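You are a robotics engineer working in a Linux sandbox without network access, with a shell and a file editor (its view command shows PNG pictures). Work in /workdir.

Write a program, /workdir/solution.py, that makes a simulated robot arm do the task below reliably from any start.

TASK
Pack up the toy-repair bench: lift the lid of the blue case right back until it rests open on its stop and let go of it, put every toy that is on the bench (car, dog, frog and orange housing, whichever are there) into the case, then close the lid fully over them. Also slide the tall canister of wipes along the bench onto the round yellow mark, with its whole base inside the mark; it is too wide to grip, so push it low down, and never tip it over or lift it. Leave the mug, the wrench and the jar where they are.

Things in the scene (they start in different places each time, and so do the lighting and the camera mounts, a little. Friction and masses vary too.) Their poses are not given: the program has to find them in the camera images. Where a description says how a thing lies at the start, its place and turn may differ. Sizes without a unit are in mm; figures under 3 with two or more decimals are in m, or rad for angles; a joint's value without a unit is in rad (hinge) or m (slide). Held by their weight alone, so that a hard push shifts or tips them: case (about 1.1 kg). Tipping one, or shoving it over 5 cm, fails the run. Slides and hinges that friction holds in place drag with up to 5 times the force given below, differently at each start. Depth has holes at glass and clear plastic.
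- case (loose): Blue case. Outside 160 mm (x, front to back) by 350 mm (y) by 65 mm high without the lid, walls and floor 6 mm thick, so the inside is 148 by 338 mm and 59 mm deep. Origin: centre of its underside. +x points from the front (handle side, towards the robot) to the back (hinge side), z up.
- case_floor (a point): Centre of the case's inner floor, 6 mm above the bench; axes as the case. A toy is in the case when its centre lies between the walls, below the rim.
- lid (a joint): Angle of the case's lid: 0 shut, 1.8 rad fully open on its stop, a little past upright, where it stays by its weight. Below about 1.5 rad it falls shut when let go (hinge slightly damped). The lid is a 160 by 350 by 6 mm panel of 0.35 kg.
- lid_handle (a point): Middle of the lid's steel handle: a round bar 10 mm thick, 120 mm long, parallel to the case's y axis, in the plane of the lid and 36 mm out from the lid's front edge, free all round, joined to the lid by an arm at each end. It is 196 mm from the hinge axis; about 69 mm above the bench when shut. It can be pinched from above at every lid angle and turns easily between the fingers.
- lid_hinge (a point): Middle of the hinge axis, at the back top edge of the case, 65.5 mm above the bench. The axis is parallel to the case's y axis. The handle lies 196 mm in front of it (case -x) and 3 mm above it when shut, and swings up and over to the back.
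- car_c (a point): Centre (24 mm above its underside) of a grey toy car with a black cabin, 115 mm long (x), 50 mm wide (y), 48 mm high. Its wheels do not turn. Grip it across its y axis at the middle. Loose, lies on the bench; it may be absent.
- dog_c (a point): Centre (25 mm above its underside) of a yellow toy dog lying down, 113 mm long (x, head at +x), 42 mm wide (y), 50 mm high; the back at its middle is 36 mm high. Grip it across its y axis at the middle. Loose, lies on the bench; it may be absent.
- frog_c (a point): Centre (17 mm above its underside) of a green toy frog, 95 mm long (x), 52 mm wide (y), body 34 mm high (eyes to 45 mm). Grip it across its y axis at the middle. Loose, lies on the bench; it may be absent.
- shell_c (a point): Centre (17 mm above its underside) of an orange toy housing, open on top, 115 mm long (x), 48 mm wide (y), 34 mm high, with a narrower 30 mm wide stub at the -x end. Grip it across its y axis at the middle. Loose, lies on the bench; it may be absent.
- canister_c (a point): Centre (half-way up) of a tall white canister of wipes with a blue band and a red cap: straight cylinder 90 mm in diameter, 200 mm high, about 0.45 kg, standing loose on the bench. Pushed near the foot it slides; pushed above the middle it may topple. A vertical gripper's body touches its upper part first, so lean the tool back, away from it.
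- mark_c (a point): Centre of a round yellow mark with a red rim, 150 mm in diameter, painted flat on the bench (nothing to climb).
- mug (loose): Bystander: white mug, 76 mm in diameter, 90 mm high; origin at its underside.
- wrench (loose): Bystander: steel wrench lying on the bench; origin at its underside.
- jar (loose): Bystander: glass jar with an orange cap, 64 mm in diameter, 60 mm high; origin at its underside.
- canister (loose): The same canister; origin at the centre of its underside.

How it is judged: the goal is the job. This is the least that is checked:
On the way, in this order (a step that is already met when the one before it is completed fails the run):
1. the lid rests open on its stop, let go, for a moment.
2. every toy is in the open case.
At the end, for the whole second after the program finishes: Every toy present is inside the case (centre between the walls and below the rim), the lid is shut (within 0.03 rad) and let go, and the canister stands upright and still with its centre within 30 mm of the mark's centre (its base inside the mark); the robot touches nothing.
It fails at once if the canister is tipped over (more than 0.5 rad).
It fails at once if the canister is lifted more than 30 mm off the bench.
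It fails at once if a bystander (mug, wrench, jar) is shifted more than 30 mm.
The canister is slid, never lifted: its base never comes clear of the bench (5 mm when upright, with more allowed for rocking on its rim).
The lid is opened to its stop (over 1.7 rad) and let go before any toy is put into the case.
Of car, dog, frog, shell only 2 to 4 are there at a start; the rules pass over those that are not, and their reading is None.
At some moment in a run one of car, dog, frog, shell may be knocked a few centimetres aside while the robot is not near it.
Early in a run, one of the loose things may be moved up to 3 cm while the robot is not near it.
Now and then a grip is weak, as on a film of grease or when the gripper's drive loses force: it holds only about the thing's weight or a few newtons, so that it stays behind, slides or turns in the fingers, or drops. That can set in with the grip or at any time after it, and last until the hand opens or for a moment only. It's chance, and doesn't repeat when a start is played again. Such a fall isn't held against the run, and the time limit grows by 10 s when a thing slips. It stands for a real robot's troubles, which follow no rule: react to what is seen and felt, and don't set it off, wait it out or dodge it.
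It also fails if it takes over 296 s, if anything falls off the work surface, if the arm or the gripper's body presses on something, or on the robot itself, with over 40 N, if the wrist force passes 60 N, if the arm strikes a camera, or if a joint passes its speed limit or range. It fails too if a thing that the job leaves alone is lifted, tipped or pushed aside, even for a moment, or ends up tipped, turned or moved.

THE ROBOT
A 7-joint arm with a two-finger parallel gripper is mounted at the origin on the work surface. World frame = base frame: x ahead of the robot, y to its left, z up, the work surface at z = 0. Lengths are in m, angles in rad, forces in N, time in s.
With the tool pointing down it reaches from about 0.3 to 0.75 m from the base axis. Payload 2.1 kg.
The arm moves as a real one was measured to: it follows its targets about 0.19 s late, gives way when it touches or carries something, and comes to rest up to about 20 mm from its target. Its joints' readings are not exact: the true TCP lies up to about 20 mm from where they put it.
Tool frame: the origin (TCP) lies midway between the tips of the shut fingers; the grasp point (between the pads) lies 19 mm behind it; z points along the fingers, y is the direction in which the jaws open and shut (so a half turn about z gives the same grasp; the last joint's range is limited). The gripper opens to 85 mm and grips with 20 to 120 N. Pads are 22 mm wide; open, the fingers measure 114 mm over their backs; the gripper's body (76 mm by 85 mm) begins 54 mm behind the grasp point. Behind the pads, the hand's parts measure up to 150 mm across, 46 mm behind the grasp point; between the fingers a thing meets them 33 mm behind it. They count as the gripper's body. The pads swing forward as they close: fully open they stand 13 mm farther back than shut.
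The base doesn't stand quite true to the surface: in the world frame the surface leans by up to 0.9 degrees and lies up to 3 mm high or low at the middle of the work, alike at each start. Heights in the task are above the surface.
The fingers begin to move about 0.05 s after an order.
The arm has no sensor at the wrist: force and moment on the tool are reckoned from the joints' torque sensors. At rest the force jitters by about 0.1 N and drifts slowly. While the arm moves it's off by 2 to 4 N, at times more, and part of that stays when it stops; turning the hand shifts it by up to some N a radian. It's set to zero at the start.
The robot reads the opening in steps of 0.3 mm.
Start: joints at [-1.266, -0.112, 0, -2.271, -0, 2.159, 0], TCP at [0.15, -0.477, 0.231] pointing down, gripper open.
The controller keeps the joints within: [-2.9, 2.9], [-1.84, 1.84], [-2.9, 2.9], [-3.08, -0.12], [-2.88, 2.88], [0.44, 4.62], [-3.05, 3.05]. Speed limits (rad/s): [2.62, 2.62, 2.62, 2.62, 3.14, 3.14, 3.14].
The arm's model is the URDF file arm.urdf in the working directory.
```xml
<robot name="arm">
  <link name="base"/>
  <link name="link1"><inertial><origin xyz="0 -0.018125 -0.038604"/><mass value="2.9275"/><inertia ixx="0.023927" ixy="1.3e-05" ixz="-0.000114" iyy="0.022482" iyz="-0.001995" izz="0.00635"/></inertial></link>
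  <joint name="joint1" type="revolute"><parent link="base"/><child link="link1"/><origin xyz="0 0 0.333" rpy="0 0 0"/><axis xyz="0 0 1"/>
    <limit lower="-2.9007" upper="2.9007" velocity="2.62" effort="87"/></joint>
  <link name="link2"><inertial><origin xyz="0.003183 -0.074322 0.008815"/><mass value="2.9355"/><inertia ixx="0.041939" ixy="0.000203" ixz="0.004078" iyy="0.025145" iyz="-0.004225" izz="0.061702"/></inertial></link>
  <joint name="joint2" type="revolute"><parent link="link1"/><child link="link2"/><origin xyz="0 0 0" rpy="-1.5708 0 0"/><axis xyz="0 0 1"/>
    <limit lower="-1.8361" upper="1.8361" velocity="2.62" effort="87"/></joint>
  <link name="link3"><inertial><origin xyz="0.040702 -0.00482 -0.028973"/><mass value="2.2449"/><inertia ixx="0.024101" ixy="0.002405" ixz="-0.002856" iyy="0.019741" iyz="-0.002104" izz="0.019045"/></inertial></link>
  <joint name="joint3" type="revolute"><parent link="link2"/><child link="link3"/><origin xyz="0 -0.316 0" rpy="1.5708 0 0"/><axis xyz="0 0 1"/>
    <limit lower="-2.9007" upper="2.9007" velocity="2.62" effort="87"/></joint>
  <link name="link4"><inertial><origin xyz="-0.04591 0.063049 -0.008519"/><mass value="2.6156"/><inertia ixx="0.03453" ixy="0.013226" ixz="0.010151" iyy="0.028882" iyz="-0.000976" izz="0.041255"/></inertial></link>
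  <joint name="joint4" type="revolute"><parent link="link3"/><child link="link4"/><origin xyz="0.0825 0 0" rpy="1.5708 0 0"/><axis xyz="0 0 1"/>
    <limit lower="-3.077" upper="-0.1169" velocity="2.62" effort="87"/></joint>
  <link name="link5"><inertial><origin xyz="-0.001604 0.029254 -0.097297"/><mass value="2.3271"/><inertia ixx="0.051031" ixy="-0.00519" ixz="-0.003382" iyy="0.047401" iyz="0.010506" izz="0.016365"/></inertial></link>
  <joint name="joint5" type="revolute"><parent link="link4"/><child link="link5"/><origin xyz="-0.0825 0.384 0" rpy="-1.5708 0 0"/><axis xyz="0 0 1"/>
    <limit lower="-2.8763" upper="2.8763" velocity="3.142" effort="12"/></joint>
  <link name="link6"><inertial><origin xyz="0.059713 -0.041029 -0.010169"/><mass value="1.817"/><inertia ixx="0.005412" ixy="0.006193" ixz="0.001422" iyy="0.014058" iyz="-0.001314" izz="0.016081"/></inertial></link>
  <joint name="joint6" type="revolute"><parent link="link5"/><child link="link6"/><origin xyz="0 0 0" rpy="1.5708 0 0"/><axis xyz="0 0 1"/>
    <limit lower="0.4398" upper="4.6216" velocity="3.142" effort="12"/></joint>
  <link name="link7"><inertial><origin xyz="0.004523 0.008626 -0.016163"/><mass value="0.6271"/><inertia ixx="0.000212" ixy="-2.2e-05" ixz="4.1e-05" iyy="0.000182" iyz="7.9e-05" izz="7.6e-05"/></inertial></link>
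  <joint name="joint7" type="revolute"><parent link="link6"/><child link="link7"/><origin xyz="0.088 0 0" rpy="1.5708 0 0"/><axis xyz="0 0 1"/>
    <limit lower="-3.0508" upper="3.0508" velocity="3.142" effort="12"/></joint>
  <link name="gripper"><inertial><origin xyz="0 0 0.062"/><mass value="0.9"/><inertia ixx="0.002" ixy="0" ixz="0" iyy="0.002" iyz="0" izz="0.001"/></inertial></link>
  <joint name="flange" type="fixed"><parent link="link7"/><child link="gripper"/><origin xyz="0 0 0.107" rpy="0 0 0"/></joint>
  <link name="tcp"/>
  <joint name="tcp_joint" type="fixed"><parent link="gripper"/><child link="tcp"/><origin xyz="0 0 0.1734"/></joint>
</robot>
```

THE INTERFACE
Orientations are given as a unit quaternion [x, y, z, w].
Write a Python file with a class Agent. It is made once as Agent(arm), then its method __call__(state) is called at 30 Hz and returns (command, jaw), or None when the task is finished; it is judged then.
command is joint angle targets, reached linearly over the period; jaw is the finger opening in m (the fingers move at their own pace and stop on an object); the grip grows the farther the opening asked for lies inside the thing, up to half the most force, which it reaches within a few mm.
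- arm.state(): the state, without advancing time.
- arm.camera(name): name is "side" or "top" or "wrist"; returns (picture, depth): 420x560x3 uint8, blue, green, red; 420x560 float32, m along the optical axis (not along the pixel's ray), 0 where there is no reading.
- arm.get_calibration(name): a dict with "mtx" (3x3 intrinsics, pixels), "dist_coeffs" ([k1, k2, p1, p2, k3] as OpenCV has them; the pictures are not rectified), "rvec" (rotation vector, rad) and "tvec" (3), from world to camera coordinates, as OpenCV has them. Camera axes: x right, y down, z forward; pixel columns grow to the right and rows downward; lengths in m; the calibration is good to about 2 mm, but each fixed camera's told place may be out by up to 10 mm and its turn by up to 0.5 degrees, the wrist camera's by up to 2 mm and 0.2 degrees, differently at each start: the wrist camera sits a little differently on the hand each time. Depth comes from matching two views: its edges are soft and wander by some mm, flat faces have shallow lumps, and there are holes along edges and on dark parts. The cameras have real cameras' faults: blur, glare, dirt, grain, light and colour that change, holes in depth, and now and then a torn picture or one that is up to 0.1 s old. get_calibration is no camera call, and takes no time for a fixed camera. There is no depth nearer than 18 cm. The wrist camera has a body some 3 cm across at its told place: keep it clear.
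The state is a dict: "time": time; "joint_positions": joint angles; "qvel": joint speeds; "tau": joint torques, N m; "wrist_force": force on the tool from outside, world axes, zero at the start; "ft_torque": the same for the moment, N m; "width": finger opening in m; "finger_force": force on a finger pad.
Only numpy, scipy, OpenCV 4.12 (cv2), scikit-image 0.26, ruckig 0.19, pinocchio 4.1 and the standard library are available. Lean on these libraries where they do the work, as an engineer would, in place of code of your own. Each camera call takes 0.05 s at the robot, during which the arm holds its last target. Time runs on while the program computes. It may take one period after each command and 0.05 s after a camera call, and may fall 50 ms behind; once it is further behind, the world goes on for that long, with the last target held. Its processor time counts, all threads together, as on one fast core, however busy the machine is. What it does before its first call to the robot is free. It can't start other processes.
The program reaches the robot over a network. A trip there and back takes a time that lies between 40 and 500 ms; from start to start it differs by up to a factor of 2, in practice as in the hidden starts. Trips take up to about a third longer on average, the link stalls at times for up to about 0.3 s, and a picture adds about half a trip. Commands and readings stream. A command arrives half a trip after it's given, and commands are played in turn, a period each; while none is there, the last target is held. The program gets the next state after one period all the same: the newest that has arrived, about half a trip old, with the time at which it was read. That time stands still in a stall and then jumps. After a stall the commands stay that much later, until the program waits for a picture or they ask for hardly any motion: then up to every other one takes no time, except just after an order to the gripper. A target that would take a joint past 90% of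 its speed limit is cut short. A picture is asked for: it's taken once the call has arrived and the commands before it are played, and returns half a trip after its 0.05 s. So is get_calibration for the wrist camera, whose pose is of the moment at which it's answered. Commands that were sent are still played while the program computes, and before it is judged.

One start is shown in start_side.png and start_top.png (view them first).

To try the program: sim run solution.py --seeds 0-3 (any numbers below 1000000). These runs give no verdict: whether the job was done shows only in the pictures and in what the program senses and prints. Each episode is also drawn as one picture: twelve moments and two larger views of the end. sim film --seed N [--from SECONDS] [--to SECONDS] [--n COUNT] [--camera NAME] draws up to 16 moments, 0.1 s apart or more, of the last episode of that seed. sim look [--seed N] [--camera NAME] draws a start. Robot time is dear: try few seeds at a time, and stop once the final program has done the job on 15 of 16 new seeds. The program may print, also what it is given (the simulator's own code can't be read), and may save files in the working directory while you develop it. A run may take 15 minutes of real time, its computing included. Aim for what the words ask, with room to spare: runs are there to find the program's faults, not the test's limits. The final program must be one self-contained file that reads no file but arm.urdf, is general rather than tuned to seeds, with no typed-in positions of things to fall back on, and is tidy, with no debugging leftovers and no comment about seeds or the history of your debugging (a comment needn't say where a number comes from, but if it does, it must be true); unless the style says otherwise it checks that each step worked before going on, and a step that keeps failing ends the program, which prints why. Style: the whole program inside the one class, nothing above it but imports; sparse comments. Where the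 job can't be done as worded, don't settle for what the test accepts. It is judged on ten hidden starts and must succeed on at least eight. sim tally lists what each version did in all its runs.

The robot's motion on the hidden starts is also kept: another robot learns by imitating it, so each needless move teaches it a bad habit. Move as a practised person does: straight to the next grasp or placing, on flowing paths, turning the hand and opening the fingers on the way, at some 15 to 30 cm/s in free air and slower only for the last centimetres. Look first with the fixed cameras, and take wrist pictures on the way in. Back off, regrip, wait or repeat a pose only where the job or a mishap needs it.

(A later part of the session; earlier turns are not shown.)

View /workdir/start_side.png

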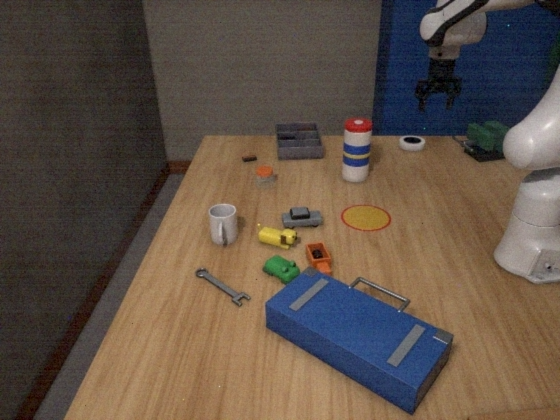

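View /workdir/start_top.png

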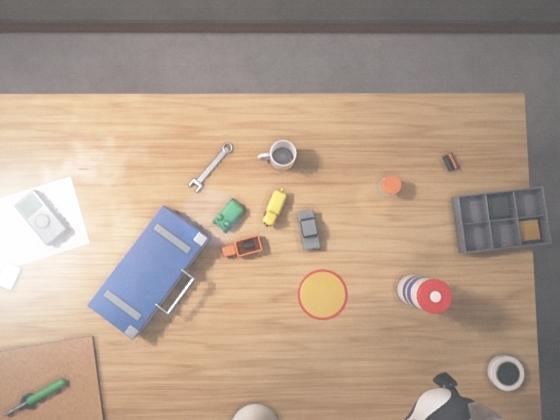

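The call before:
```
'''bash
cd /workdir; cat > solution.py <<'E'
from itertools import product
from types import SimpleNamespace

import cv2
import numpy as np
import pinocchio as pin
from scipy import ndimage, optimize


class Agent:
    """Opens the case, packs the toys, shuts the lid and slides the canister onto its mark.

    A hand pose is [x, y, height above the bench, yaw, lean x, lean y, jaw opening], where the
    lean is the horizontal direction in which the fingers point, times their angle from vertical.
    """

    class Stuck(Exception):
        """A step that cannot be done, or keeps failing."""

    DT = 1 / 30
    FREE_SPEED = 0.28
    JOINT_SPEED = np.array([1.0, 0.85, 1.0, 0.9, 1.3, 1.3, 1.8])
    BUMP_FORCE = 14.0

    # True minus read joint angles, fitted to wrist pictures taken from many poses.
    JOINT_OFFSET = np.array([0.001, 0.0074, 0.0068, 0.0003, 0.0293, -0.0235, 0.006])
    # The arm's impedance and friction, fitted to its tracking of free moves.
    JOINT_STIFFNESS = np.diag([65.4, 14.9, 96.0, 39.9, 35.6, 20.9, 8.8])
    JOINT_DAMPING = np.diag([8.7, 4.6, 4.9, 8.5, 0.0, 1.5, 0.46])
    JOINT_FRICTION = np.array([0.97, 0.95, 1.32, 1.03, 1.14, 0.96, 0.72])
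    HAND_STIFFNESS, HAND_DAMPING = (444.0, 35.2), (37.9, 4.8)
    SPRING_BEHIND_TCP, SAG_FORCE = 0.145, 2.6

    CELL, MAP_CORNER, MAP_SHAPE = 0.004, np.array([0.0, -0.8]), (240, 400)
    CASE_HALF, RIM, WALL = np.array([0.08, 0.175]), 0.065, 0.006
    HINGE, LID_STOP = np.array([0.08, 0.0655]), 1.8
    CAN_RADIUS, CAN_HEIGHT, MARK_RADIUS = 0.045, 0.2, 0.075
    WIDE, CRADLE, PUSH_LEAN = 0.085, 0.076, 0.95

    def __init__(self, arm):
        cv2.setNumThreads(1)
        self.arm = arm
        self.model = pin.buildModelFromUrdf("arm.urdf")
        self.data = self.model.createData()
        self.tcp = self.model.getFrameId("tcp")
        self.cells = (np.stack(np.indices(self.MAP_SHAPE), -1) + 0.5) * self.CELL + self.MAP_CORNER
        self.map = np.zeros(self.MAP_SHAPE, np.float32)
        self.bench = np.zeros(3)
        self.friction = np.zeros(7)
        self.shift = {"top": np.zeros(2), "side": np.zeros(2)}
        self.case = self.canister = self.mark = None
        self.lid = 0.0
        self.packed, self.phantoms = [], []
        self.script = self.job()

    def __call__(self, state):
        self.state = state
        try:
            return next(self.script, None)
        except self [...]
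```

        """Points on the tops and sides of the things near these hand poses."""
        height = self.map.copy()
        if toy is not None:
            height[self.footprint(toy, 0.007)] = 0
        local = self.to_frame(self.cells, self.case)
        edge = (np.abs(local) - self.CASE_HALF).max(axis=-1)
        behind = local[..., 0] - self.HINGE[0]
        if self.lid:
            height[self.case_zone() & ((behind > -0.012) | (np.abs(edge + 0.003) < 0.009))] = 0
            height[np.abs(edge + 0.003) < 0.003] = self.RIM
            lid = (behind > -0.003) & (behind < 0.052) & (np.abs(local[..., 1]) < self.CASE_HALF[1])
            top = np.where(np.abs(local[..., 1]) < 0.065, 0.262, 0.222)
            height[lid] = np.minimum(self.RIM + 0.012 + behind * 4.3, top)[lid]
        else:
            height[self.case_zone() & (behind > 0)] = 0
            height[self.case_zone() & (edge < 0.012)] = 0
            height[edge < 0] = self.RIM + self.WALL
        radius = np.linalg.norm(self.cells - self.canister, axis=-1)
        height[(radius < self.CAN_RADIUS + 0.012) | ((height > 0.11) & (edge > 0.08))] = 0
        if canister:
            height[radius < self.CAN_RADIUS] = self.CAN_HEIGHT
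        rows, columns = np.nonzero(height)
        xy, top = self.cells[rows, columns], height[rows, columns]
        foot = cv2.erode(height, np.ones((3, 3)))[rows, columns]
        near = np.min([np.hypot(*(xy - pose[:2]).T) for pose in poses], axis=0) < reach
        near &= (top - foot > 0.012) | ((rows % 2 == 0) & (columns % 2 == 0))
        drops = np.arange(0, 0.21, 0.016)
        which, level = np.nonzero(near[:, None] & (top[:, None] - drops >= foot[:, None]))
        return np.c_[xy[which], top[which] - drops[level]].astype(np.float32)

    def room(self, pose, points, load=None):
        """Least distance from the points to the hand and the toy it holds."""
        gap, tip = pose[6] / 2, self.pad_retreat(pose[6])
        if load is not None:
            gap, tip = load[0][1] / 2, 0.003
        boxes = [(-0.02, 0.02, -max(gap + 0.028, 0.064), max(gap + 0.028, 0.064), tip + 0.055, 0.125),
                 (-0.038, 0.038, -0.043, 0.043, 0.073, 0.173), (-0.045, 0.045, -0.045, 0.045, 0.165, 0.23),
                 (0.0, 0.08, 0.0, 0.08, 0.173, 0.23), (-0.065, 0.065, -0.065, 0.065, 0.225, 0.36),
                 (-0.095, -0.055, -0.02, 0.02, 0.123, 0.163)]
        for half, thickness, front, back in ((0.011, 0.009, 0, 0.02), (0.014, 0.015, 0.02, 0.04), (0.02, 0.033, 0.04, 0.06)):
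            boxes += [(-half, half, low, low + thickness, tip + front, tip + back) for low in (gap, -gap - thickness)]
        if load is not None:
            (length, width), along, below, pitch = load
            droop = below + pitch * length / 2 + 0.006
            boxes.append((-length / 2 - along, length / 2 - along, -width / 2, width / 2, -droop, 0.035))
        boxes = np.array(boxes, np.float32).reshape(-1, 3, 2)
        local = (points - pose[:3].astype(np.float32)) @ (self.rotation(pose) * [1, 1, -1]).astype(np.float32)
        local = local[(np.abs(local[:, 0]) < 0.13) & (np.abs(local[:, 1]) < 0.12) & (local[:, 2] > -0.085)]
        if not len(local):
            return 0.035
        outside = np.maximum(boxes[:, :, :1] - local.T, local.T - boxes[:, :, 1:])
        distance = np.linalg.norm(np.maximum(outside, 0), axis=1) + np.minimum(outside.max(axis=1), 0)
        return min(float(distance.min()), 0.035)

    def reachable(self, pose):
        axis = self.rotation(pose)[:, 2]
        wrist = pose[:3] - 0.2804 * axis - [0, 0, 0.333]
        along = wrist @ axis
        return np.hypot(along, np.linalg.norm(wrist - along * axis) - 0.088) < 0.7

    # Motion

    def travel(self, goal, leave=0.0, arrive=0.0, gentle=False, load=None, ignore=None, abort=None):
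        path = self.route(goal, leave, arrive, load, ignore)
        speeds = self.pace(path, self.FREE_SPEED, leave > self.pose[2] + 0.01, gentle)
        return (yield from self.follow(path, speeds, abort))

    @staticmethod
    def pace(path, speed, slow_start, slow_end):
        run = np.r_[0, np.cumsum(np.linalg.norm(np.diff(path[:, :3], axis=0), axis=1))]
        speeds = np.full(len(path), speed)
        if slow_start:
            speeds = np.minimum(speeds, 0.07 + 4 * run)
        if slow_end:
            speeds = np.minimum(speeds, 0.04 + 3 * (run[-1] - run))
        return speeds

    def follow(self, path, speeds, abort=None):
        """Streams a smoothed path; brakes along it and returns False on a bump or when `abort` says so."""
        joints = [self.q]
        for pose in path[1:]:
            joints.append(self.inverse(pose, joints[-1]))
        steps = np.maximum(np.linalg.norm(np.diff(path[:, :3], axis=0), axis=1) * 2 / (speeds[1:] + speeds[:-1]),
                           (np.abs(np.diff(joints, axis=0)) / self.JOINT_SPEED).max(axis=1))
        times = np.r_[0, np.cumsum(steps + 1e-6)]
        window = np.hanning(15)[1:-1]
        ticks = np.arange(-7, times[-1] / self.DT + 8) * self.DT
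        track = np.array([np.interp(ticks, times, column) for column in np.c_[joints, path].T]).T
        track = ndimage.convolve1d(track, window / window.sum(), axis=0, mode="nearest")
        velocity = np.gradient(track[:, :7], self.DT, axis=0)
        acceleration = np.gradient(velocity, self.DT, axis=0)
        resting_force = self.state["wrist_force"]
        index, rate, clear = 1.0, 1.0, True
        while index < len(track) - 1 and rate > 0:
            i, part = int(index), index % 1
            self.q, self.pose = np.split(track[i] + part * (track[i + 1] - track[i]), 2)
            yield self.command(rate * velocity[i], rate * acceleration[i])
            bumped = np.linalg.norm(self.state["wrist_force"] - resting_force) > self.BUMP_FORCE
            if bumped or (abort is not None and abort()):
                clear = False
            if not clear:
                rate -= 0.5 if bumped else 0.125
            index += max(rate, 0)
        return clear

    def hold(self, seconds):
        for _ in range(int(np.ceil(seconds / self.DT))):
            yield self.command()

    def grip(self, jaw, meanwhile=None):
        yield from self.hold(0.1)
        yield from self.move_jaw(jaw, meanwhile, lambda: self.state["finger_force"] > 15
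                                 or self.state["width"] < jaw + 0.002)
        yield from self.hold(0.1)

    def release(self, jaw, meanwhile=None):
        yield from self.move_jaw(jaw, meanwhile, lambda: self.state["width"] > jaw - 0.005)

    def move_jaw(self, jaw, meanwhile, finished):
        self.pose[6] = min(jaw, self.WIDE)
        yield self.command()
        if meanwhile is not None:
            meanwhile()
        for _ in range(30):
            yield self.command()
            if finished():
                return

    def command(self, velocity=np.zeros(7), acceleration=np.zeros(7)):
        """Joint targets that lead the wanted motion by as much as the soft arm would trail it."""
        axis = self.forward(self.q)[:3, 2]
        jacobian = self.jacobian(self.q)
        linear = jacobian[:3] + pin.skew(self.SPRING_BEHIND_TCP * axis) @ jacobian[3:]
        shapes = np.array([linear.T @ linear, jacobian[3:].T @ jacobian[3:]])
        stiffness = self.JOINT_STIFFNESS + np.tensordot(self.HAND_STIFFNESS, shapes, 1)
        damping = self.JOINT_DAMPING + np.tensordot(self.HAND_DAMPING, shapes, 1)
        self.friction = np.clip(self.friction + np.clip(velocity * self.DT / 0.002, -0.4, 0.4), -1, 1)
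        torque = (damping @ velocity + pin.crba(self.model, self.data, self.q) @ acceleration
                  + 0.9 * self.JOINT_FRICTION * self.friction + self.SAG_FORCE * jacobian[2])
        return self.q + np.linalg.solve(stiffness, torque) - self.JOINT_OFFSET, float(self.pose[6])

    # Kinematics

    def joints(self):
        return np.asarray(self.state["joint_positions"]) + self.JOINT_OFFSET

    def hand_position(self):
        x, y, z = self.forward(self.joints())[:3, 3]
        return np.array([x, y, z - self.bench @ [x, y, 1]])

    def forward(self, q):
        pin.framesForwardKinematics(self.model, self.data, q)
        return self.data.oMf[self.tcp].homogeneous

    def jacobian(self, q):
        return pin.computeFrameJacobian(self.model, self.data, q, self.tcp, pin.LOCAL_WORLD_ALIGNED)

    def inverse(self, pose, q):
        position = pose[:3] + [0, 0, self.bench @ [pose[0], pose[1], 1]]
        rotation, free = self.rotation(pose), np.array([1, 1, 0, 1, 1, 1, 1])
        for _ in range(25):
            hand = self.forward(q)
            error = np.r_[position - hand[:3, 3], pin.log3(rotation @ hand[:3, :3].T)]
            if np.abs(error).max() < 1e-4:
                break
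            jacobian = self.jacobian(q) * free
            step = jacobian.T @ np.linalg.solve(jacobian @ jacobian.T + 1e-4 * np.eye(6), error)
            q = np.clip(q + step / max(1, np.abs(step).max() / 0.2),
                        self.model.lowerPositionLimit + 0.08, self.model.upperPositionLimit - 0.08)
        if np.abs(error[:3]).max() > 0.005:
            raise self.Stuck("a pose is out of the arm's reach")
        return q

    @staticmethod
    def rotation(pose):
        c, s = np.cos(pose[3]), np.sin(pose[3])
        return pin.exp3(np.array([pose[5], -pose[4], 0.0])) @ np.array([[c, s, 0], [s, -c, 0], [0, 0, -1]])

    @staticmethod
    def pad_retreat(jaw):
        return 0.0575 - np.sqrt(0.0575 ** 2 - (jaw / 2 - 0.0055) ** 2)

    # Cameras and the height map

    def calibration(self, name):
        told = self.arm.get_calibration(name)
        world = np.eye(4)
        world[:3, :3], world[:3, 3] = cv2.Rodrigues(np.array(told["rvec"], float))[0], np.ravel(told["tvec"])
        matrix, step = np.array(told["mtx"], float), 2 if name == "wrist" else 1
        distortion = np.array(told["dist_coeffs"], float)
        pixels = np.dstack(np.meshgrid(np.arange(0.0, 560, step), np.arange(0.0, 420, step)))
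        rays = cv2.undistortPoints(pixels.reshape(-1, 1, 2), matrix, distortion).reshape(pixels.shape)
        rays = np.dstack([rays, np.ones(rays.shape[:2])]).astype(np.float32)
        return SimpleNamespace(pose=np.linalg.inv(world), matrix=matrix, distortion=distortion, rays=rays, step=step)

    def look(self, name):
        """Takes a picture and returns its pixels as (x, y, height above the bench), without the arm."""
        camera = self.cameras[name]
        for _ in range(4):
            picture, depth = self.arm.camera(name)
            self.state = self.arm.state()
            depth = np.ascontiguousarray(depth[::camera.step, ::camera.step])
            pose = self.forward(self.joints()) @ self.mount if name == "wrist" else camera.pose.copy()
            points = cv2.transform(camera.rays * depth[..., None], pose[:3])
            plane = self.fit_bench(points[::4, ::4][depth[::4, ::4] > 0])
            if plane is not None:
                break
        else:
            raise self.Stuck(f"the {name} camera does not show the bench")
        valid = depth > 0
        if name == "wrist":
            self.bench = plane
        else:
            # The bench's true lean is known from the wrist camera; this takes out a fixed camera's tilt.
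            slope = plane - self.bench
            correction = pin.exp3(np.array([-slope[1], slope[0], 0.0]))
            plane = self.bench + [0, 0, slope @ [pose[0, 3], pose[1, 3], 1]]
            pose[:3, :3] = correction @ pose[:3, :3]
            pose[:2, 3] += self.shift[name]
            plane[2] -= self.bench[:2] @ self.shift[name]
        pose[2] -= plane[0] * pose[0] + plane[1] * pose[1] + plane[2] * pose[3]
        points = cv2.transform(camera.rays * depth[..., None], pose[:3])
        if name != "wrist":
            valid &= ~self.arm_pixels(points, valid)
        return SimpleNamespace(name=name, picture=picture, pose=pose, shift=self.shift.get(name, np.zeros(2)).copy(),
                               heights=np.where(depth > 0, points[..., 2], 0), points=points[valid])

    @staticmethod
    def fit_bench(points):
        points = points[(np.abs(points[:, 2]) < 0.035) & (np.hypot(*points[:, :2].T) < 0.9) & (points[:, 0] > 0)]
        if len(points) < 200:
            return None
        design = np.c_[points[:, :2], np.ones(len(points))]
        level = np.percentile(points[:, 2], 30)
        error = points[:, 2] - level
        for tolerance in (0.012, 0.008, 0.005, 0.004):
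            flat = np.abs(error) < tolerance
            plane = np.linalg.lstsq(design[flat], points[flat, 2], rcond=None)[0]
            error = points[:, 2] - design @ plane
        return plane if np.hypot(*plane[:2]) < 0.05 and flat.mean() > 0.35 else None

    def arm_pixels(self, points, valid):
        hand = self.forward(self.joints())
        local = cv2.transform(points, np.linalg.inv(hand)[:3])
        radius = np.hypot(local[..., 0], local[..., 1])
        on_hand = (local[..., 2] < 0.012) & (radius < np.clip(0.07 - 0.4 * local[..., 2], 0.07, 0.11))
        on_hand |= (local[..., 2] < -0.21) & (radius < 0.22) & (points[..., 2] > 0.21)
        on_arm = on_hand | (points[..., 2] > 0.275) | (np.hypot(points[..., 0], points[..., 1]) < 0.2)
        return cv2.dilate((on_arm & valid).astype(np.uint8), np.ones((7, 7))) > 0

    def update_map(self, view):
        """Overwrites the part of the height map that this view shows."""
        points = view.points[view.points[:, 2] > -0.02]
        rows, columns = np.floor((points[:, :2] - self.MAP_CORNER) / self.CELL).astype(int).T
        on_map = (rows >= 0) & (rows < self.MAP_SHAPE[0]) & (columns >= 0) & (columns < self.MAP_SHAPE[1])
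        index, heights = (rows * self.MAP_SHAPE[1] + columns)[on_map], points[on_map, 2]
        count = np.bincount(index, minlength=self.map.size).reshape(self.MAP_SHAPE).astype(np.float32)
        total = np.bincount(index, heights, self.map.size).reshape(self.MAP_SHAPE).astype(np.float32)
        if view.name == "wrist":
            height, seen, noise = total / np.maximum(count, 1), count > 0, 0.004
        else:
            weight = cv2.GaussianBlur((count > 0).astype(np.float32), (3, 3), 0.7)
            height = cv2.GaussianBlur(total / np.maximum(count, 1), (3, 3), 0.7) / np.maximum(weight, 0.01)
            seen, noise = weight > 0.3, 0.0095
        raised = cv2.morphologyEx((height > noise).astype(np.uint8), cv2.MORPH_OPEN, np.ones((2, 2))) > 0
        self.map[seen] = np.where(raised | (height > 0.02), height, 0)[seen]

    def watch_bench(self):
        """Refreshes the map from above, and follows the canister and the case if they were moved."""
        view = self.look("top")
        self.update_map(view)
        canister = self.find_canister(view, self.canister)
        if canister is not None:
            self.canister = canister
        seen = self.fit_case(view, search=0.036, keep=False)
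        if seen is None:
            return
        if self.case_from_top is None:
            self.shift["top"] += (self.case - seen)[:2]
            self.case_from_top = self.case.copy()
            self.case_from_top[2] = seen[2]
        elif np.hypot(*(seen - self.case_from_top)[:2]) > 0.012:
            self.say("the case has been moved")
            before, self.case = self.case, self.case + seen - self.case_from_top
            self.case_from_top = seen
            for toy in self.packed or []:
                toy.pose = np.r_[self.from_frame(self.to_frame(toy.pose[:2], before), self.case), toy.pose[2]]

    # Finding things

    def find_case(self):
        level = ((self.map > 0.055) & (self.map < 0.09)).astype(np.uint8)
        level = cv2.morphologyEx(level, cv2.MORPH_CLOSE, np.ones((3, 3)))
        level = ndimage.binary_fill_holes(level).astype(np.uint8)
        level = cv2.morphologyEx(level, cv2.MORPH_OPEN, cv2.getStructuringElement(cv2.MORPH_ELLIPSE, (11, 11)))
        labels, count = ndimage.label(level)
        for label in range(1, count + 1):
            pose, size = self.rectangle(self.cells[labels == label])
            if np.all(np.abs(size[::-1] - 2 * self.CASE_HALF) < 0.03):
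                yaw = self.near_angle(2 * pose[2] + np.pi, 2 * np.arctan2(pose[1], pose[0])) / 2
                return np.r_[pose[:2], yaw]
        return None

    def case_distance(self, points, case, angle):
        """Distance of each point from the walls, the lid or the handle; bench points count only if covered."""
        x, y = self.to_frame(points[:, :2], case).T
        height, y = points[:, 2], np.abs(y)
        edge = np.maximum(np.abs(x) - self.CASE_HALF[0], y - self.CASE_HALF[1])
        wall = np.maximum(np.abs(edge + self.WALL / 2) - self.WALL / 2, height - self.RIM)
        back, up = self.HINGE[0] - x, height - self.HINGE[1]
        along = back * np.cos(angle) + up * np.sin(angle)
        across = up * np.cos(angle) - back * np.sin(angle) - self.WALL / 2
        lid = np.maximum(np.maximum(np.abs(along - 0.08) - 0.08, y - self.CASE_HALF[1]), np.abs(across) - self.WALL / 2)
        handle = np.hypot(np.maximum(np.maximum(along - 0.196, y - 0.06), 0.15 - along), across) - 0.005
        solid = np.minimum(np.minimum(np.abs(wall), np.abs(lid)), np.abs(handle))
        return np.where(height < 0.01, np.maximum(-edge, 0), solid)

    def case_points(self, view, margin):
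        points = view.points[::2]
        local = self.to_frame(points[:, :2], self.case)
        near = np.all(np.abs(local) < self.CASE_HALF + [0.05 + margin, margin], axis=1)
        return points[near], local[near]

    def fit_case(self, view, search, keep=True):
        """Fits the case's place and turn to a view, within `search` of where it was."""
        points, local = self.case_points(view, search + 0.005)
        high, bench = points[:, 2] > 0.054, points[:, 2] < 0.003
        if self.lid:
            groups = [(points[high & (points[:, 2] < 0.075)], 400), (points[points[:, 2] > 0.075], 200)]
        else:
            rim = np.any(np.abs(local) > self.CASE_HALF - search - 0.005, axis=1)
            groups = [(points[high & rim], 700), (points[bench], 250)]
        points = np.vstack([group[::len(group) // count + 1] for group, count in groups])
        if len(groups[0][0]) < 100:
            return None

        def misfit(case, sample=points):
            return self.case_distance(sample, case, self.lid)

        offsets = sorted(np.arange(-search, search + 0.001, 0.012), key=abs)
        starts = [np.r_[self.from_frame(offset, self.case), self.case[2]] for offset in product(offsets, offsets)]
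        start = min(starts, key=lambda case: np.minimum(misfit(case, points[::2]), 0.012).sum())
        case = optimize.least_squares(misfit, start, loss="cauchy", f_scale=0.003, x_scale=[1, 1, 6],
                                      diff_step=5e-4, max_nfev=15, xtol=1e-4).x
        if np.mean(misfit(case) < 0.006) < 0.6:
            return None
        if keep:
            self.case, self.case_from_top = case, None
        return case

    def lid_angle(self, view):
        points, local = self.case_points(view, 0.0)
        points = points[(points[:, 2] > 0.06) & (np.abs(local[:, 1]) < 0.16) & (local[:, 0] > -0.07)]
        points = points[::len(points) // 500 + 1]
        angles = np.r_[np.arange(0, 0.2, 0.005), np.arange(0.2, 1.85, 0.04)]
        return min(angles, key=lambda a: np.minimum(self.case_distance(points, self.case, a), 0.012).sum())

    def find_canister(self, view, guess=None):
        points = view.points[(view.points[:, 2] > 0.11) & (view.points[:, 2] < self.CAN_HEIGHT + 0.015)]
        if guess is None:
            cap = (np.abs(self.map - self.CAN_HEIGHT) < 0.02).astype(np.float32)
            guess = self.cells[np.unravel_index(cv2.blur(cap, (20, 20)).argmax(), self.MAP_SHAPE)]
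        points = points[np.hypot(*(points[:, :2] - guess).T) < self.CAN_RADIUS + 0.055]
        if len(points) < 120:
            return None
        points = points[::len(points) // 800 + 1]

        def misfit(centre):
            beyond = np.hypot(*(points[:, :2] - centre).T) - self.CAN_RADIUS
            return np.where(points[:, 2] > self.CAN_HEIGHT - 0.012, np.maximum(beyond + 0.004, 0), beyond)

        middle = np.median(points[:, :2], axis=0)
        away = middle - view.pose[:2, 3]
        centre = optimize.least_squares(misfit, middle + 0.01 * away, loss="soft_l1", f_scale=0.003).x
        return centre if np.mean(np.abs(misfit(centre)) < 0.008) > 0.7 else None

    def find_mark(self, view):
        """Looks for a thin red ring round a yellow disc; keeps the clearest sighting, in the top camera's frame."""
        camera, world = self.cameras[view.name], np.linalg.inv(view.pose)
        spots = self.cells @ world[:3, :2].T + world[:3, 3]
        k1, k2 = camera.distortion[:2]
        spots = spots[..., :2] / spots[..., 2:]
        square = np.sum(spots ** 2, axis=-1, keepdims=True)
        pixels = spots * (1 + k1 * square + k2 * square ** 2) * camera.matrix.diagonal()[:2] + camera.matrix[:2, 2]
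        pixels = pixels.astype(np.float32)
        blue, green, red = cv2.split(cv2.remap(view.picture.astype(np.float32), pixels, None, cv2.INTER_LINEAR) + 10)
        bare = np.abs(cv2.remap(view.heights, pixels, None, cv2.INTER_NEAREST, borderValue=1)) < 0.012
        bare = cv2.erode(bare.astype(np.float32), np.ones((3, 3)))
        radius = np.hypot(*np.mgrid[-24:25, -24:25]) * self.CELL

        def contrast(image, fine, coarse):
            detail = bare * (cv2.GaussianBlur(image, (0, 0), fine) - cv2.GaussianBlur(image, (0, 0), coarse))
            return np.tanh(detail / np.sqrt(cv2.blur(detail ** 2, (31, 31)) + 1e-6))

        def ring(middle, width):
            weights = np.exp(-((radius - middle) / width) ** 2)
            return weights / weights.sum()

        score = cv2.filter2D(contrast(np.log(red / green), 0.8, 2.5), -1, ring(self.MARK_RADIUS - 0.003, 0.003))
        score += 0.5 * cv2.filter2D(contrast(np.log(green / blue), 1.0, 4.0), -1, ring(self.MARK_RADIUS - 0.014, 0.004))
        peak = np.unravel_index(score.argmax(), self.MAP_SHAPE)
        quality = score[peak] * (1.0 if view.name == "top" else 0.6)
        if score[peak] > 0.35 and (self.mark is None or quality > self.mark.quality):
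            centre = self.cells[peak] - view.shift + (0 if view.name == "top" else self.shift["side"])
            self.mark = SimpleNamespace(centre=centre, quality=quality)

    def tall_things(self):
        tall = cv2.morphologyEx((self.map > 0.055).astype(np.uint8), cv2.MORPH_CLOSE, np.ones((5, 5)))
        labels, count = ndimage.label(tall, np.ones((3, 3)))
        big = np.bincount(labels.ravel()) * self.CELL ** 2 > 0.0006
        return ndimage.binary_fill_holes(big[labels] & (labels > 0))

    def loose_toys(self):
        bystanders = self.grow(self.tall_things() & self.grow(self.bystanders, 0.02), 0.012)
        canister = np.linalg.norm(self.cells - self.canister, axis=-1) < self.CAN_RADIUS + 0.012
        toys = self.find_toys((self.map > 0.0095) & ~bystanders & ~canister & ~self.case_zone())
        return [toy for toy in toys if toy.pose[0] > 0.2 and np.hypot(*toy.pose[:2]) < 0.79
                and all(np.hypot(*(toy.pose[:2] - place)) > 0.02 for place in self.phantoms)]

    def find_toys(self, raised):
        """Toy-sized rectangles in a mask; toys that touch are peeled off one at a time."""
        raised = ndimage.binary_fill_holes(cv2.morphologyEx(raised.astype(np.uint8), cv2.MORPH_CLOSE, np.ones((2, 2))))
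        labels, _ = ndimage.label(raised, np.ones((3, 3)))
        areas = np.bincount(labels.ravel()) * self.CELL ** 2
        toys = []
        for label in np.flatnonzero((areas > 0.002) & (areas < 0.026)):
            blob = labels == label
            cells, heights = self.cells[blob], self.map[blob]
            pose, size = self.rectangle(cells)
            while len(cells) * self.CELL ** 2 > 0.002 and size[0] < 0.36:
                part = np.ones(len(cells), bool)
                if size[0] > 0.135 or size[1] > 0.068:
                    part = self.best_toy_cover(cells)
                    if part is None:
                        break
                pose, extent = self.rectangle(cells[part])
                if extent[0] > 0.07 and extent[1] > 0.026:
                    floor = self.WALL if self.near_case(pose[:2], 0.0) else 0.0
                    top = np.percentile(heights[part], 90)
                    toys.append(SimpleNamespace(pose=pose, size=extent, base=top - 0.04 if top > 0.068 else floor))
                cells, heights = cells[~part], heights[~part]
                if len(cells):
                    size = self.rectangle(cells)[1]
        return toys

    def best_toy_cover(self, cells):
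        """The cells under the toy outline that is best filled and has the emptiest flanks."""
        best, best_score = None, 0.4
        for yaw in np.arange(0, np.pi, np.pi / 24):
            local = self.turn(cells, -yaw)
            rows, columns = np.rint((local - local.min(axis=0)) / self.CELL).astype(int).T
            image = np.zeros((rows.max() + 1, columns.max() + 1), np.float32)
            np.add.at(image, (rows, columns), 1)
            core, body, halo = (cv2.boxFilter(image, -1, size, normalize=False, borderType=cv2.BORDER_CONSTANT)
                                for size in ((11, 27), (13, 29), (21, 31)))
            score = (core - 0.9 * (halo - body)) / (11 * 27)
            row, column = np.unravel_index(score.argmax(), score.shape)
            if score[row, column] > best_score:
                best_score = score[row, column]
                best = (np.abs(rows - row) <= 15) & (np.abs(columns - column) <= 7)
        return best

    def measure_toy(self, view, toy):
        points = view.points[view.points[:, 2] > toy.base + 0.012]
        local = self.to_frame(points[:, :2], toy.pose)
        points = points[np.all(np.abs(local) < toy.size / 2 + [0.012, 0.008], axis=1)]
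        if toy.base < 0.01:
            points = points[~self.near_case(points[:, :2], 0.004) | self.near_case(points[:, :2], -self.WALL - 0.003)]
        outline = self.largest_patch(points)
        if outline is None or outline[1][0] < 0.06:
            return None
        return SimpleNamespace(pose=outline[0], size=outline[1], base=toy.base)

    def find_proud_toy(self, view):
        """A toy that lies on another or on the rim, where the lid would rest on it."""
        points, local = self.case_points(view, 0.03)
        inside = np.all(np.abs(local) < self.CASE_HALF - self.WALL - 0.005, axis=1)
        before_lid = (local[:, 0] < 0.065) & (local[:, 0] > -0.13)
        proud = before_lid & (points[:, 2] > np.where(inside, self.RIM - 0.001, self.RIM + 0.007))
        if np.sum(proud & self.near_case(points[:, :2], 0.0)) < 12:
            return None
        top = np.percentile(points[proud, 2], 90)
        near = np.hypot(*(points[:, :2] - np.median(points[proud, :2], axis=0)).T) < 0.09
        outline = self.largest_patch(points[near & before_lid & (proud | inside & (points[:, 2] > top - 0.04))], 0.004)
        if outline is None:
            return None
        self.say("a toy stands proud of the rim")
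        middle = points[np.hypot(*(points[:, :2] - outline[0][:2]).T) < 0.022, 2]
        base = max(np.percentile(np.r_[middle, top - 0.02], 80) - 0.038, self.WALL)
        return SimpleNamespace(pose=outline[0], size=outline[1], base=base)

    def largest_patch(self, points, cell=0.002):
        if len(points) < 40:
            return None
        index = tuple(((points[:, :2] - points[:, :2].min(axis=0)) / cell).astype(int).T + 3)
        image = np.zeros(np.max(index, axis=1) + 4, np.uint8)
        image[index] = 1
        image = ndimage.binary_fill_holes(cv2.morphologyEx(image, cv2.MORPH_CLOSE, np.ones((3, 3))))
        labels = ndimage.label(ndimage.binary_opening(image, np.ones((3, 3))))[0][index]
        if not labels.any():
            return None
        return self.rectangle(points[labels == np.bincount(labels[labels > 0]).argmax(), :2])

    # Plane geometry

    def case_zone(self):
        """The map cells under the case and its lid."""
        x, y = np.moveaxis(self.to_frame(self.cells, self.case), -1, 0)
        zone = (x > -0.088) & (x < (0.145 if self.lid else 0.088)) & (np.abs(y) < 0.183)
        return zone if self.lid else zone | ((x > -0.128) & (x < 0) & (np.abs(y) < 0.072))

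    def near_case(self, xy, margin):
        return np.all(np.abs(self.to_frame(xy, self.case)) < self.CASE_HALF + margin, axis=-1)

    def footprint(self, toy, margin):
        return np.all(np.abs(self.to_frame(self.cells, toy.pose)) < toy.size / 2 + margin, axis=-1)

    def grow(self, mask, distance):
        size = 2 * round(distance / self.CELL) + 1
        return cv2.dilate(mask.astype(np.uint8), cv2.getStructuringElement(cv2.MORPH_ELLIPSE, (size, size))) > 0

    @staticmethod
    def rectangle(xy):
        centre, size, degrees = cv2.minAreaRect((1000 * xy).astype(np.float32))
        yaw = np.radians(degrees) + (np.pi / 2 if size[1] > size[0] else 0)
        return np.r_[np.array(centre) / 1000, yaw], np.sort(size)[::-1] / 1000

    @staticmethod
    def bend(start, corner, end):
        t = np.linspace(0, 1, 13)[:, None]
        return (1 - t) ** 2 * start + 2 * t * (1 - t) * corner + t ** 2 * end

    @staticmethod
    def unit(angle):
        return np.array([np.cos(angle), np.sin(angle)])

    @staticmethod
    def near_angle(angle, reference):
        return reference + (angle - reference + np.pi) % (2 * np.pi) - np.pi

    @staticmethod
    def turn(xy, angle):
        c, s = np.cos(angle), np.sin(angle)
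        return np.asarray(xy) @ np.array([[c, s], [-s, c]])

    def to_frame(self, xy, frame):
        return self.turn(xy - frame[:2], -frame[2])

    def from_frame(self, xy, frame):
        return self.turn(xy, frame[2]) + frame[:2]
E
python3 - <<'E'
s=open('/workdir/solution.py').read()
s=s.replace('''        leave = self.cradle_pose(np.zeros(2), self.unit(stroke[-1, 3] + np.pi), 0, 0.05) \\
            - self.cradle_pose(np.zeros(2), self.unit(stroke[-1, 3] + np.pi), 0)
''','').replace("self.case = self.canister = self.mark = None","self.case = self.case_from_top = self.canister = self.mark = self.proud = None")
open('/workdir/solution.py','w').write(s)
E
cd dev; cat > off.py <<'E'
import sys,time,glob;sys.path.insert(0,'/workdir');import os;os.chdir('/workdir')
from u import *
from solution import Agent
class Fake:
    def __init__(s,d):s.d=d
    def camera(s,n):return s.d[n][0]
    def get_calibration(s,n):return s.d[n+'_cal']
    def state(s):return s.d['st']
def draw(a,toys=()):
    im=cv2.applyColorMap(np.clip(a.map/.1*255,0,255).astype('u1'),cv2.COLORMAP_TURBO);im=cv2.resize(im,None,fx=2,fy=2,interpolation=0)
    px=lambda p:tuple(((np.array(p[:2])-a.MAP_CORNER)/.002)[::-1].astype(int))
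    for p,s in [(t.pose,t.size) for t in toys]+[(a.case,2*a.CASE_HALF)]:
        cv2.polylines(im,[np.array([px(a.from_frame(np.array(c)*s/2,p)) for c in((1,1),(1,-1),(-1,-1),(-1,1))])],True,(255,255,255))
    cv2.circle(im,px(a.canister),22,(255,255,255))
    if a.mark:cv2.circle(im,px(a.mark.centre+a.shift['top']),37,(0,255,255))
    return im[::-1,::-1][20:420,90:720].copy()
if __name__=='__main__':
  T_=[]
  for i in range(12):
    d=pickle.load(open(f'dev/d/cap{i}.pkl','rb'));a=Agent(Fake(d));a.state=d['st'];t=time.process_time();a.survey();t=time.process_time()-t
    toys=a.loose_toys();mk=[];keep=a.mark
    for n in('top','side'):
        a.mark=None;v=a.look(n);a.shift['side'],s0=np.zeros(2),a.shift['side'];v.shift*=0;a.find_mark(v);a.shift['side']=s0;mk.append(a.mark and np.r_[a.mark.centre,a.mark.quality].round(3))
    a.mark=keep
    print(i,'t%.2f'%t,a.case,a.canister,a.shift['side'],mk)
    im=draw(a,toys);T_.append(im)
    a.lid=1.8
    for toy in toys:
        t=time.process_time();g=a.plan_grasp(toy);print('   ',toy.size,'room %.3f'%g.room,g.pose[3:],g.along,'t%.3f'%(time.process_time()-t))
    for toy in toys:a.map[a.footprint(toy,.012)]=0
    a.lid=0;t=time.process_time()
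    try:
        s=a.plan_push();t=time.process_time()-t;q=a.q
        for p in np.linspace(a.pose,s[0],20):q=a.inverse(p,q)
        h=np.arctan2(*(a.mark.centre-a.canister)[::-1])
        print('    push skew',np.degrees(a.near_angle(s[[0,-1],3]+np.pi-h,0)).round(),s[0,2],q.round(2),'t%.3f'%t)
    except a.Stuck as e:print('    STUCK',e)
  cv2.imwrite('m.png',np.vstack([np.hstack(T_[i:i+3]) for i in range(0,12,3)]))
E
OMP_NUM_THREADS=1 python3 off.py
```

View /workdir/m.png

```text
  0.0 s  3 toys on the bench
0 t0.30 [0.4628 0.2811 0.7568] [ 0.5622 -0.4365] [0.0019 0.0014] [array([ 0.398, -0.222,  1.393]), array([ 0.398, -0.226,  0.803])]
    [0.1181 0.0494] room 0.035 [-1.2925  0.      0.      0.0774] 0 t0.023
    [0.1252 0.0481] room 0.017 [-1.8925  0.      0.      0.0761] 0 t0.026
    [0.084 0.052] room 0.035 [0.   0.   0.   0.08] 0 t0.022
    STUCK there is no clear way to push the canister
  0.0 s  2 toys on the bench
1 t0.30 [0.4864 0.2322 1.033 ] [ 0.5454 -0.4268] [-0.0028  0.0035] [array([ 0.37 , -0.198,  1.401]), array([ 0.374, -0.198,  0.793])]
    [0.1203 0.0534] room 0.035 [1.212  0.     0.     0.0814] 0 t0.024
    [0.1127 0.0559] room 0.017 [-2.6422 -0.1756 -0.0958  0.0839] 0 t0.048
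    STUCK there is no clear way to push the canister
  0.0 s  5 toys on the bench
2 t0.28 [0.525  0.245  0.7854] [ 0.3944 -0.3082] [-0.0073 -0.0056] [array([ 0.15 , -0.75 ,  0.654]), array([ 0.63 , -0.154,  0.39 ])]
    [0.1232 0.0493] room 0.035 [-0.9505  0.      0.      0.0773] 0 t0.022
    [0.1268 0.0497] room 0.015 [2.0032 0.     0.     0.0777] 0.009 t0.038
    [0.115  0.0541] room 0.035 [0.4049 0.     0.     0.0821] 0 t0.025
    [0.0897 0.0579] room 0.035 [-1.4601  0.      0.      0.085 ] 0 t0.023
    [0.0885 0.0489] room -0.001 [-1.2925  0.2692  0.0769  0.0769] 0 t0.095
    STUCK there is no clear way to push the canister
  0.0 s  2 toys on the bench
3 t0.29 [0.5714 0.1839 0.9273] [ 0.4498 -0.3432] [ 0.0049 -0.0103] [array([ 0.37 , -0.222,  1.36 ]), array([ 0.37 , -0.222,  0.682])]
    [0.1185 0.0561] room 0.035 [-1.6263  0.      0.      0.0841] 0 t0.022
    [0.0947 0.0528] room 0.035 [-1.0304  0.      0.      0.0808] 0 t0.022
    push skew [85.  5.] 0.025 [-0.33  0.95  0.01 -1.37 -0.64  1.56 -0.56] t0.120
  0.0 s  2 toys on the bench
4 t0.28 [0.574  0.146  0.7854] [ 0.4531 -0.2949] [-0.0143  0.0039] [array([ 0.378, -0.246,  1.065]), array([ 0.374, -0.246,  0.629])]
    [0.1203 0.0478] room 0.019 [-1.2925  0.      0.      0.0758] 0 t0.022
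    [0.1147 0.0518] room 0.035 [-0.0768  0.      0.      0.0798] 0 t0.020
    STUCK there is no clear way to push the canister
  0.0 s  3 toys on the bench
5 t0.28 [0.5449 0.2454 0.833 ] [ 0.4916 -0.4414] [-0.0051  0.0081] [array([ 0.402, -0.258,  1.423]), array([ 0.398, -0.258,  0.813])]
    [0.0898 0.0537] room 0.035 [-1.3909  0.      0.      0.0817] 0 t0.021
    [0.112 0.048] room 0.035 [0.    0.    0.    0.076] 0 t0.022
    [0.0805 0.0456] room 0.006 [ 1.3258  0.2716 -0.0679  0.0616] 0 t0.142
    STUCK there is no clear way to push the canister
  0.0 s  3 toys on the bench
6 t0.29 [0.4735 0.2589 0.8709] [ 0.4679 -0.4385] [ 0.0023 -0.0086] [array([ 0.37 , -0.234,  1.098]), array([ 0.374, -0.234,  0.597])]
    [0.0962 0.0566] room 0.035 [-0.7854  0.      0.      0.0846] 0 t0.025
    [0.1214 0.0478] room 0.035 [0.2783 0.     0.     0.0758] 0 t0.026
    [0.1203 0.0537] room 0.035 [-0.2663  0.      0.      0.0817] 0 t0.021
    STUCK there is no clear way to push the canister
  0.0 s  3 toys on the bench
7 t0.28 [0.523  0.3113 0.8288] [ 0.3328 -0.3901] [-0.0122 -0.0087] [array([ 0.39 , -0.234,  1.355]), array([ 0.39 , -0.238,  0.589])]
    [0.1181 0.0555] room 0.035 [-0.4636  0.      0.      0.0835] 0 t0.023
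    [0.0922 0.0543] room 0.035 [-0.245   0.      0.      0.0823] 0 t0.024
    [0.0818 0.0524] room 0.003 [ 1.0191  0.2385 -0.1467  0.0684] 0 t0.099
    push skew [-61. -14.] 0.045 [-1.26  0.35  0.01 -2.42  1.47  2.21  0.46] t0.233
  0.0 s  6 toys on the bench
8 t0.29 [0.5669 0.3034 0.9828] [ 0.3474 -0.317 ] [0.0011 0.0022] [array([ 0.398, -0.238,  1.123]), array([ 0.394, -0.238,  0.69 ])]
    [0.1219 0.0503] room 0.035 [0.8622 0.     0.     0.0783] 0 t0.021
    [0.0933 0.0537] room 0.032 [-0.7854  0.      0.      0.0817] 0 t0.021
    [0.1149 0.0584] room 0.035 [1.3961 0.     0.     0.085 ] 0 t0.021
    [0.1181 0.0519] room 0.035 [0.4636 0.     0.     0.0799] 0 t0.019
    [0.1131 0.0566] room -0.003 [0.7854 0.     0.     0.0846] 0.009 t0.095
    [0.1205 0.046 ] room -0.005 [1.0475 0.     0.     0.074 ] -0.009 t0.068
    push skew [45. 29.] 0.045 [-0.96  0.87  0.01 -1.43  0.32  1.4   0.3 ] t0.515
  0.0 s  4 toys on the bench
9 t0.30 [0.5016 0.3595 0.976 ] [ 0.5132 -0.3817] [-0.003   0.0061] [array([ 0.414, -0.246,  1.161]), array([ 0.414, -0.25 ,  0.683])]
    [0.089  0.0571] room 0.030 [1.2925 0.     0.     0.085 ] 0 t0.022
    [0.116  0.0504] room 0.035 [-0.6435  0.      0.      0.0784] 0 t0.024
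    [0.1156 0.0575] room 0.035 [0.9965 0.     0.     0.085 ] 0 t0.024
    [0.1256 0.0486] room 0.035 [0.1419 0.     0.     0.0766] 0 t0.021
    push skew [-61. -29.] 0.045 [-0.98  0.99  0.01 -1.24  0.76  1.6   0.74] t0.088
  0.0 s  2 toys on the bench
10 t0.28 [0.5082 0.2902 0.8036] [ 0.438  -0.4434] [-0.0044 -0.0104] [array([ 0.382, -0.226,  1.371]), array([ 0.382, -0.226,  0.771])]
    [0.1181 0.0572] room 0.035 [0.4636 0.     0.     0.085 ] 0 t0.020
    [0.112 0.052] room 0.014 [-0.    0.2  -0.    0.08] -0.009 t0.030
    STUCK there is no clear way to push the canister
  0.0 s  5 toys on the bench
11 t0.30 [0.4949 0.2968 0.7576] [ 0.3968 -0.4639] [-0.0158  0.0055] [array([ 0.402, -0.254,  1.297]), array([ 0.402, -0.254,  0.744])]
    [0.0902 0.0534] room 0.035 [-1.3258  0.      0.      0.0814] 0 t0.022
    [0.1216 0.0537] room 0.035 [-0.7854  0.      0.      0.0817] 0 t0.022
    [0.1072 0.0518] room 0.013 [-0.0907  0.0127  0.1394  0.0798] 0 t0.033
    [0.108 0.052] room 0.028 [-1.5708  0.      0.      0.08  ] 0 t0.024
    [0.0876 0.0538] room 0.002 [1.2341 0.3964 0.285  0.0698] 0 t0.099
    STUCK there is no clear way to push the canister
```

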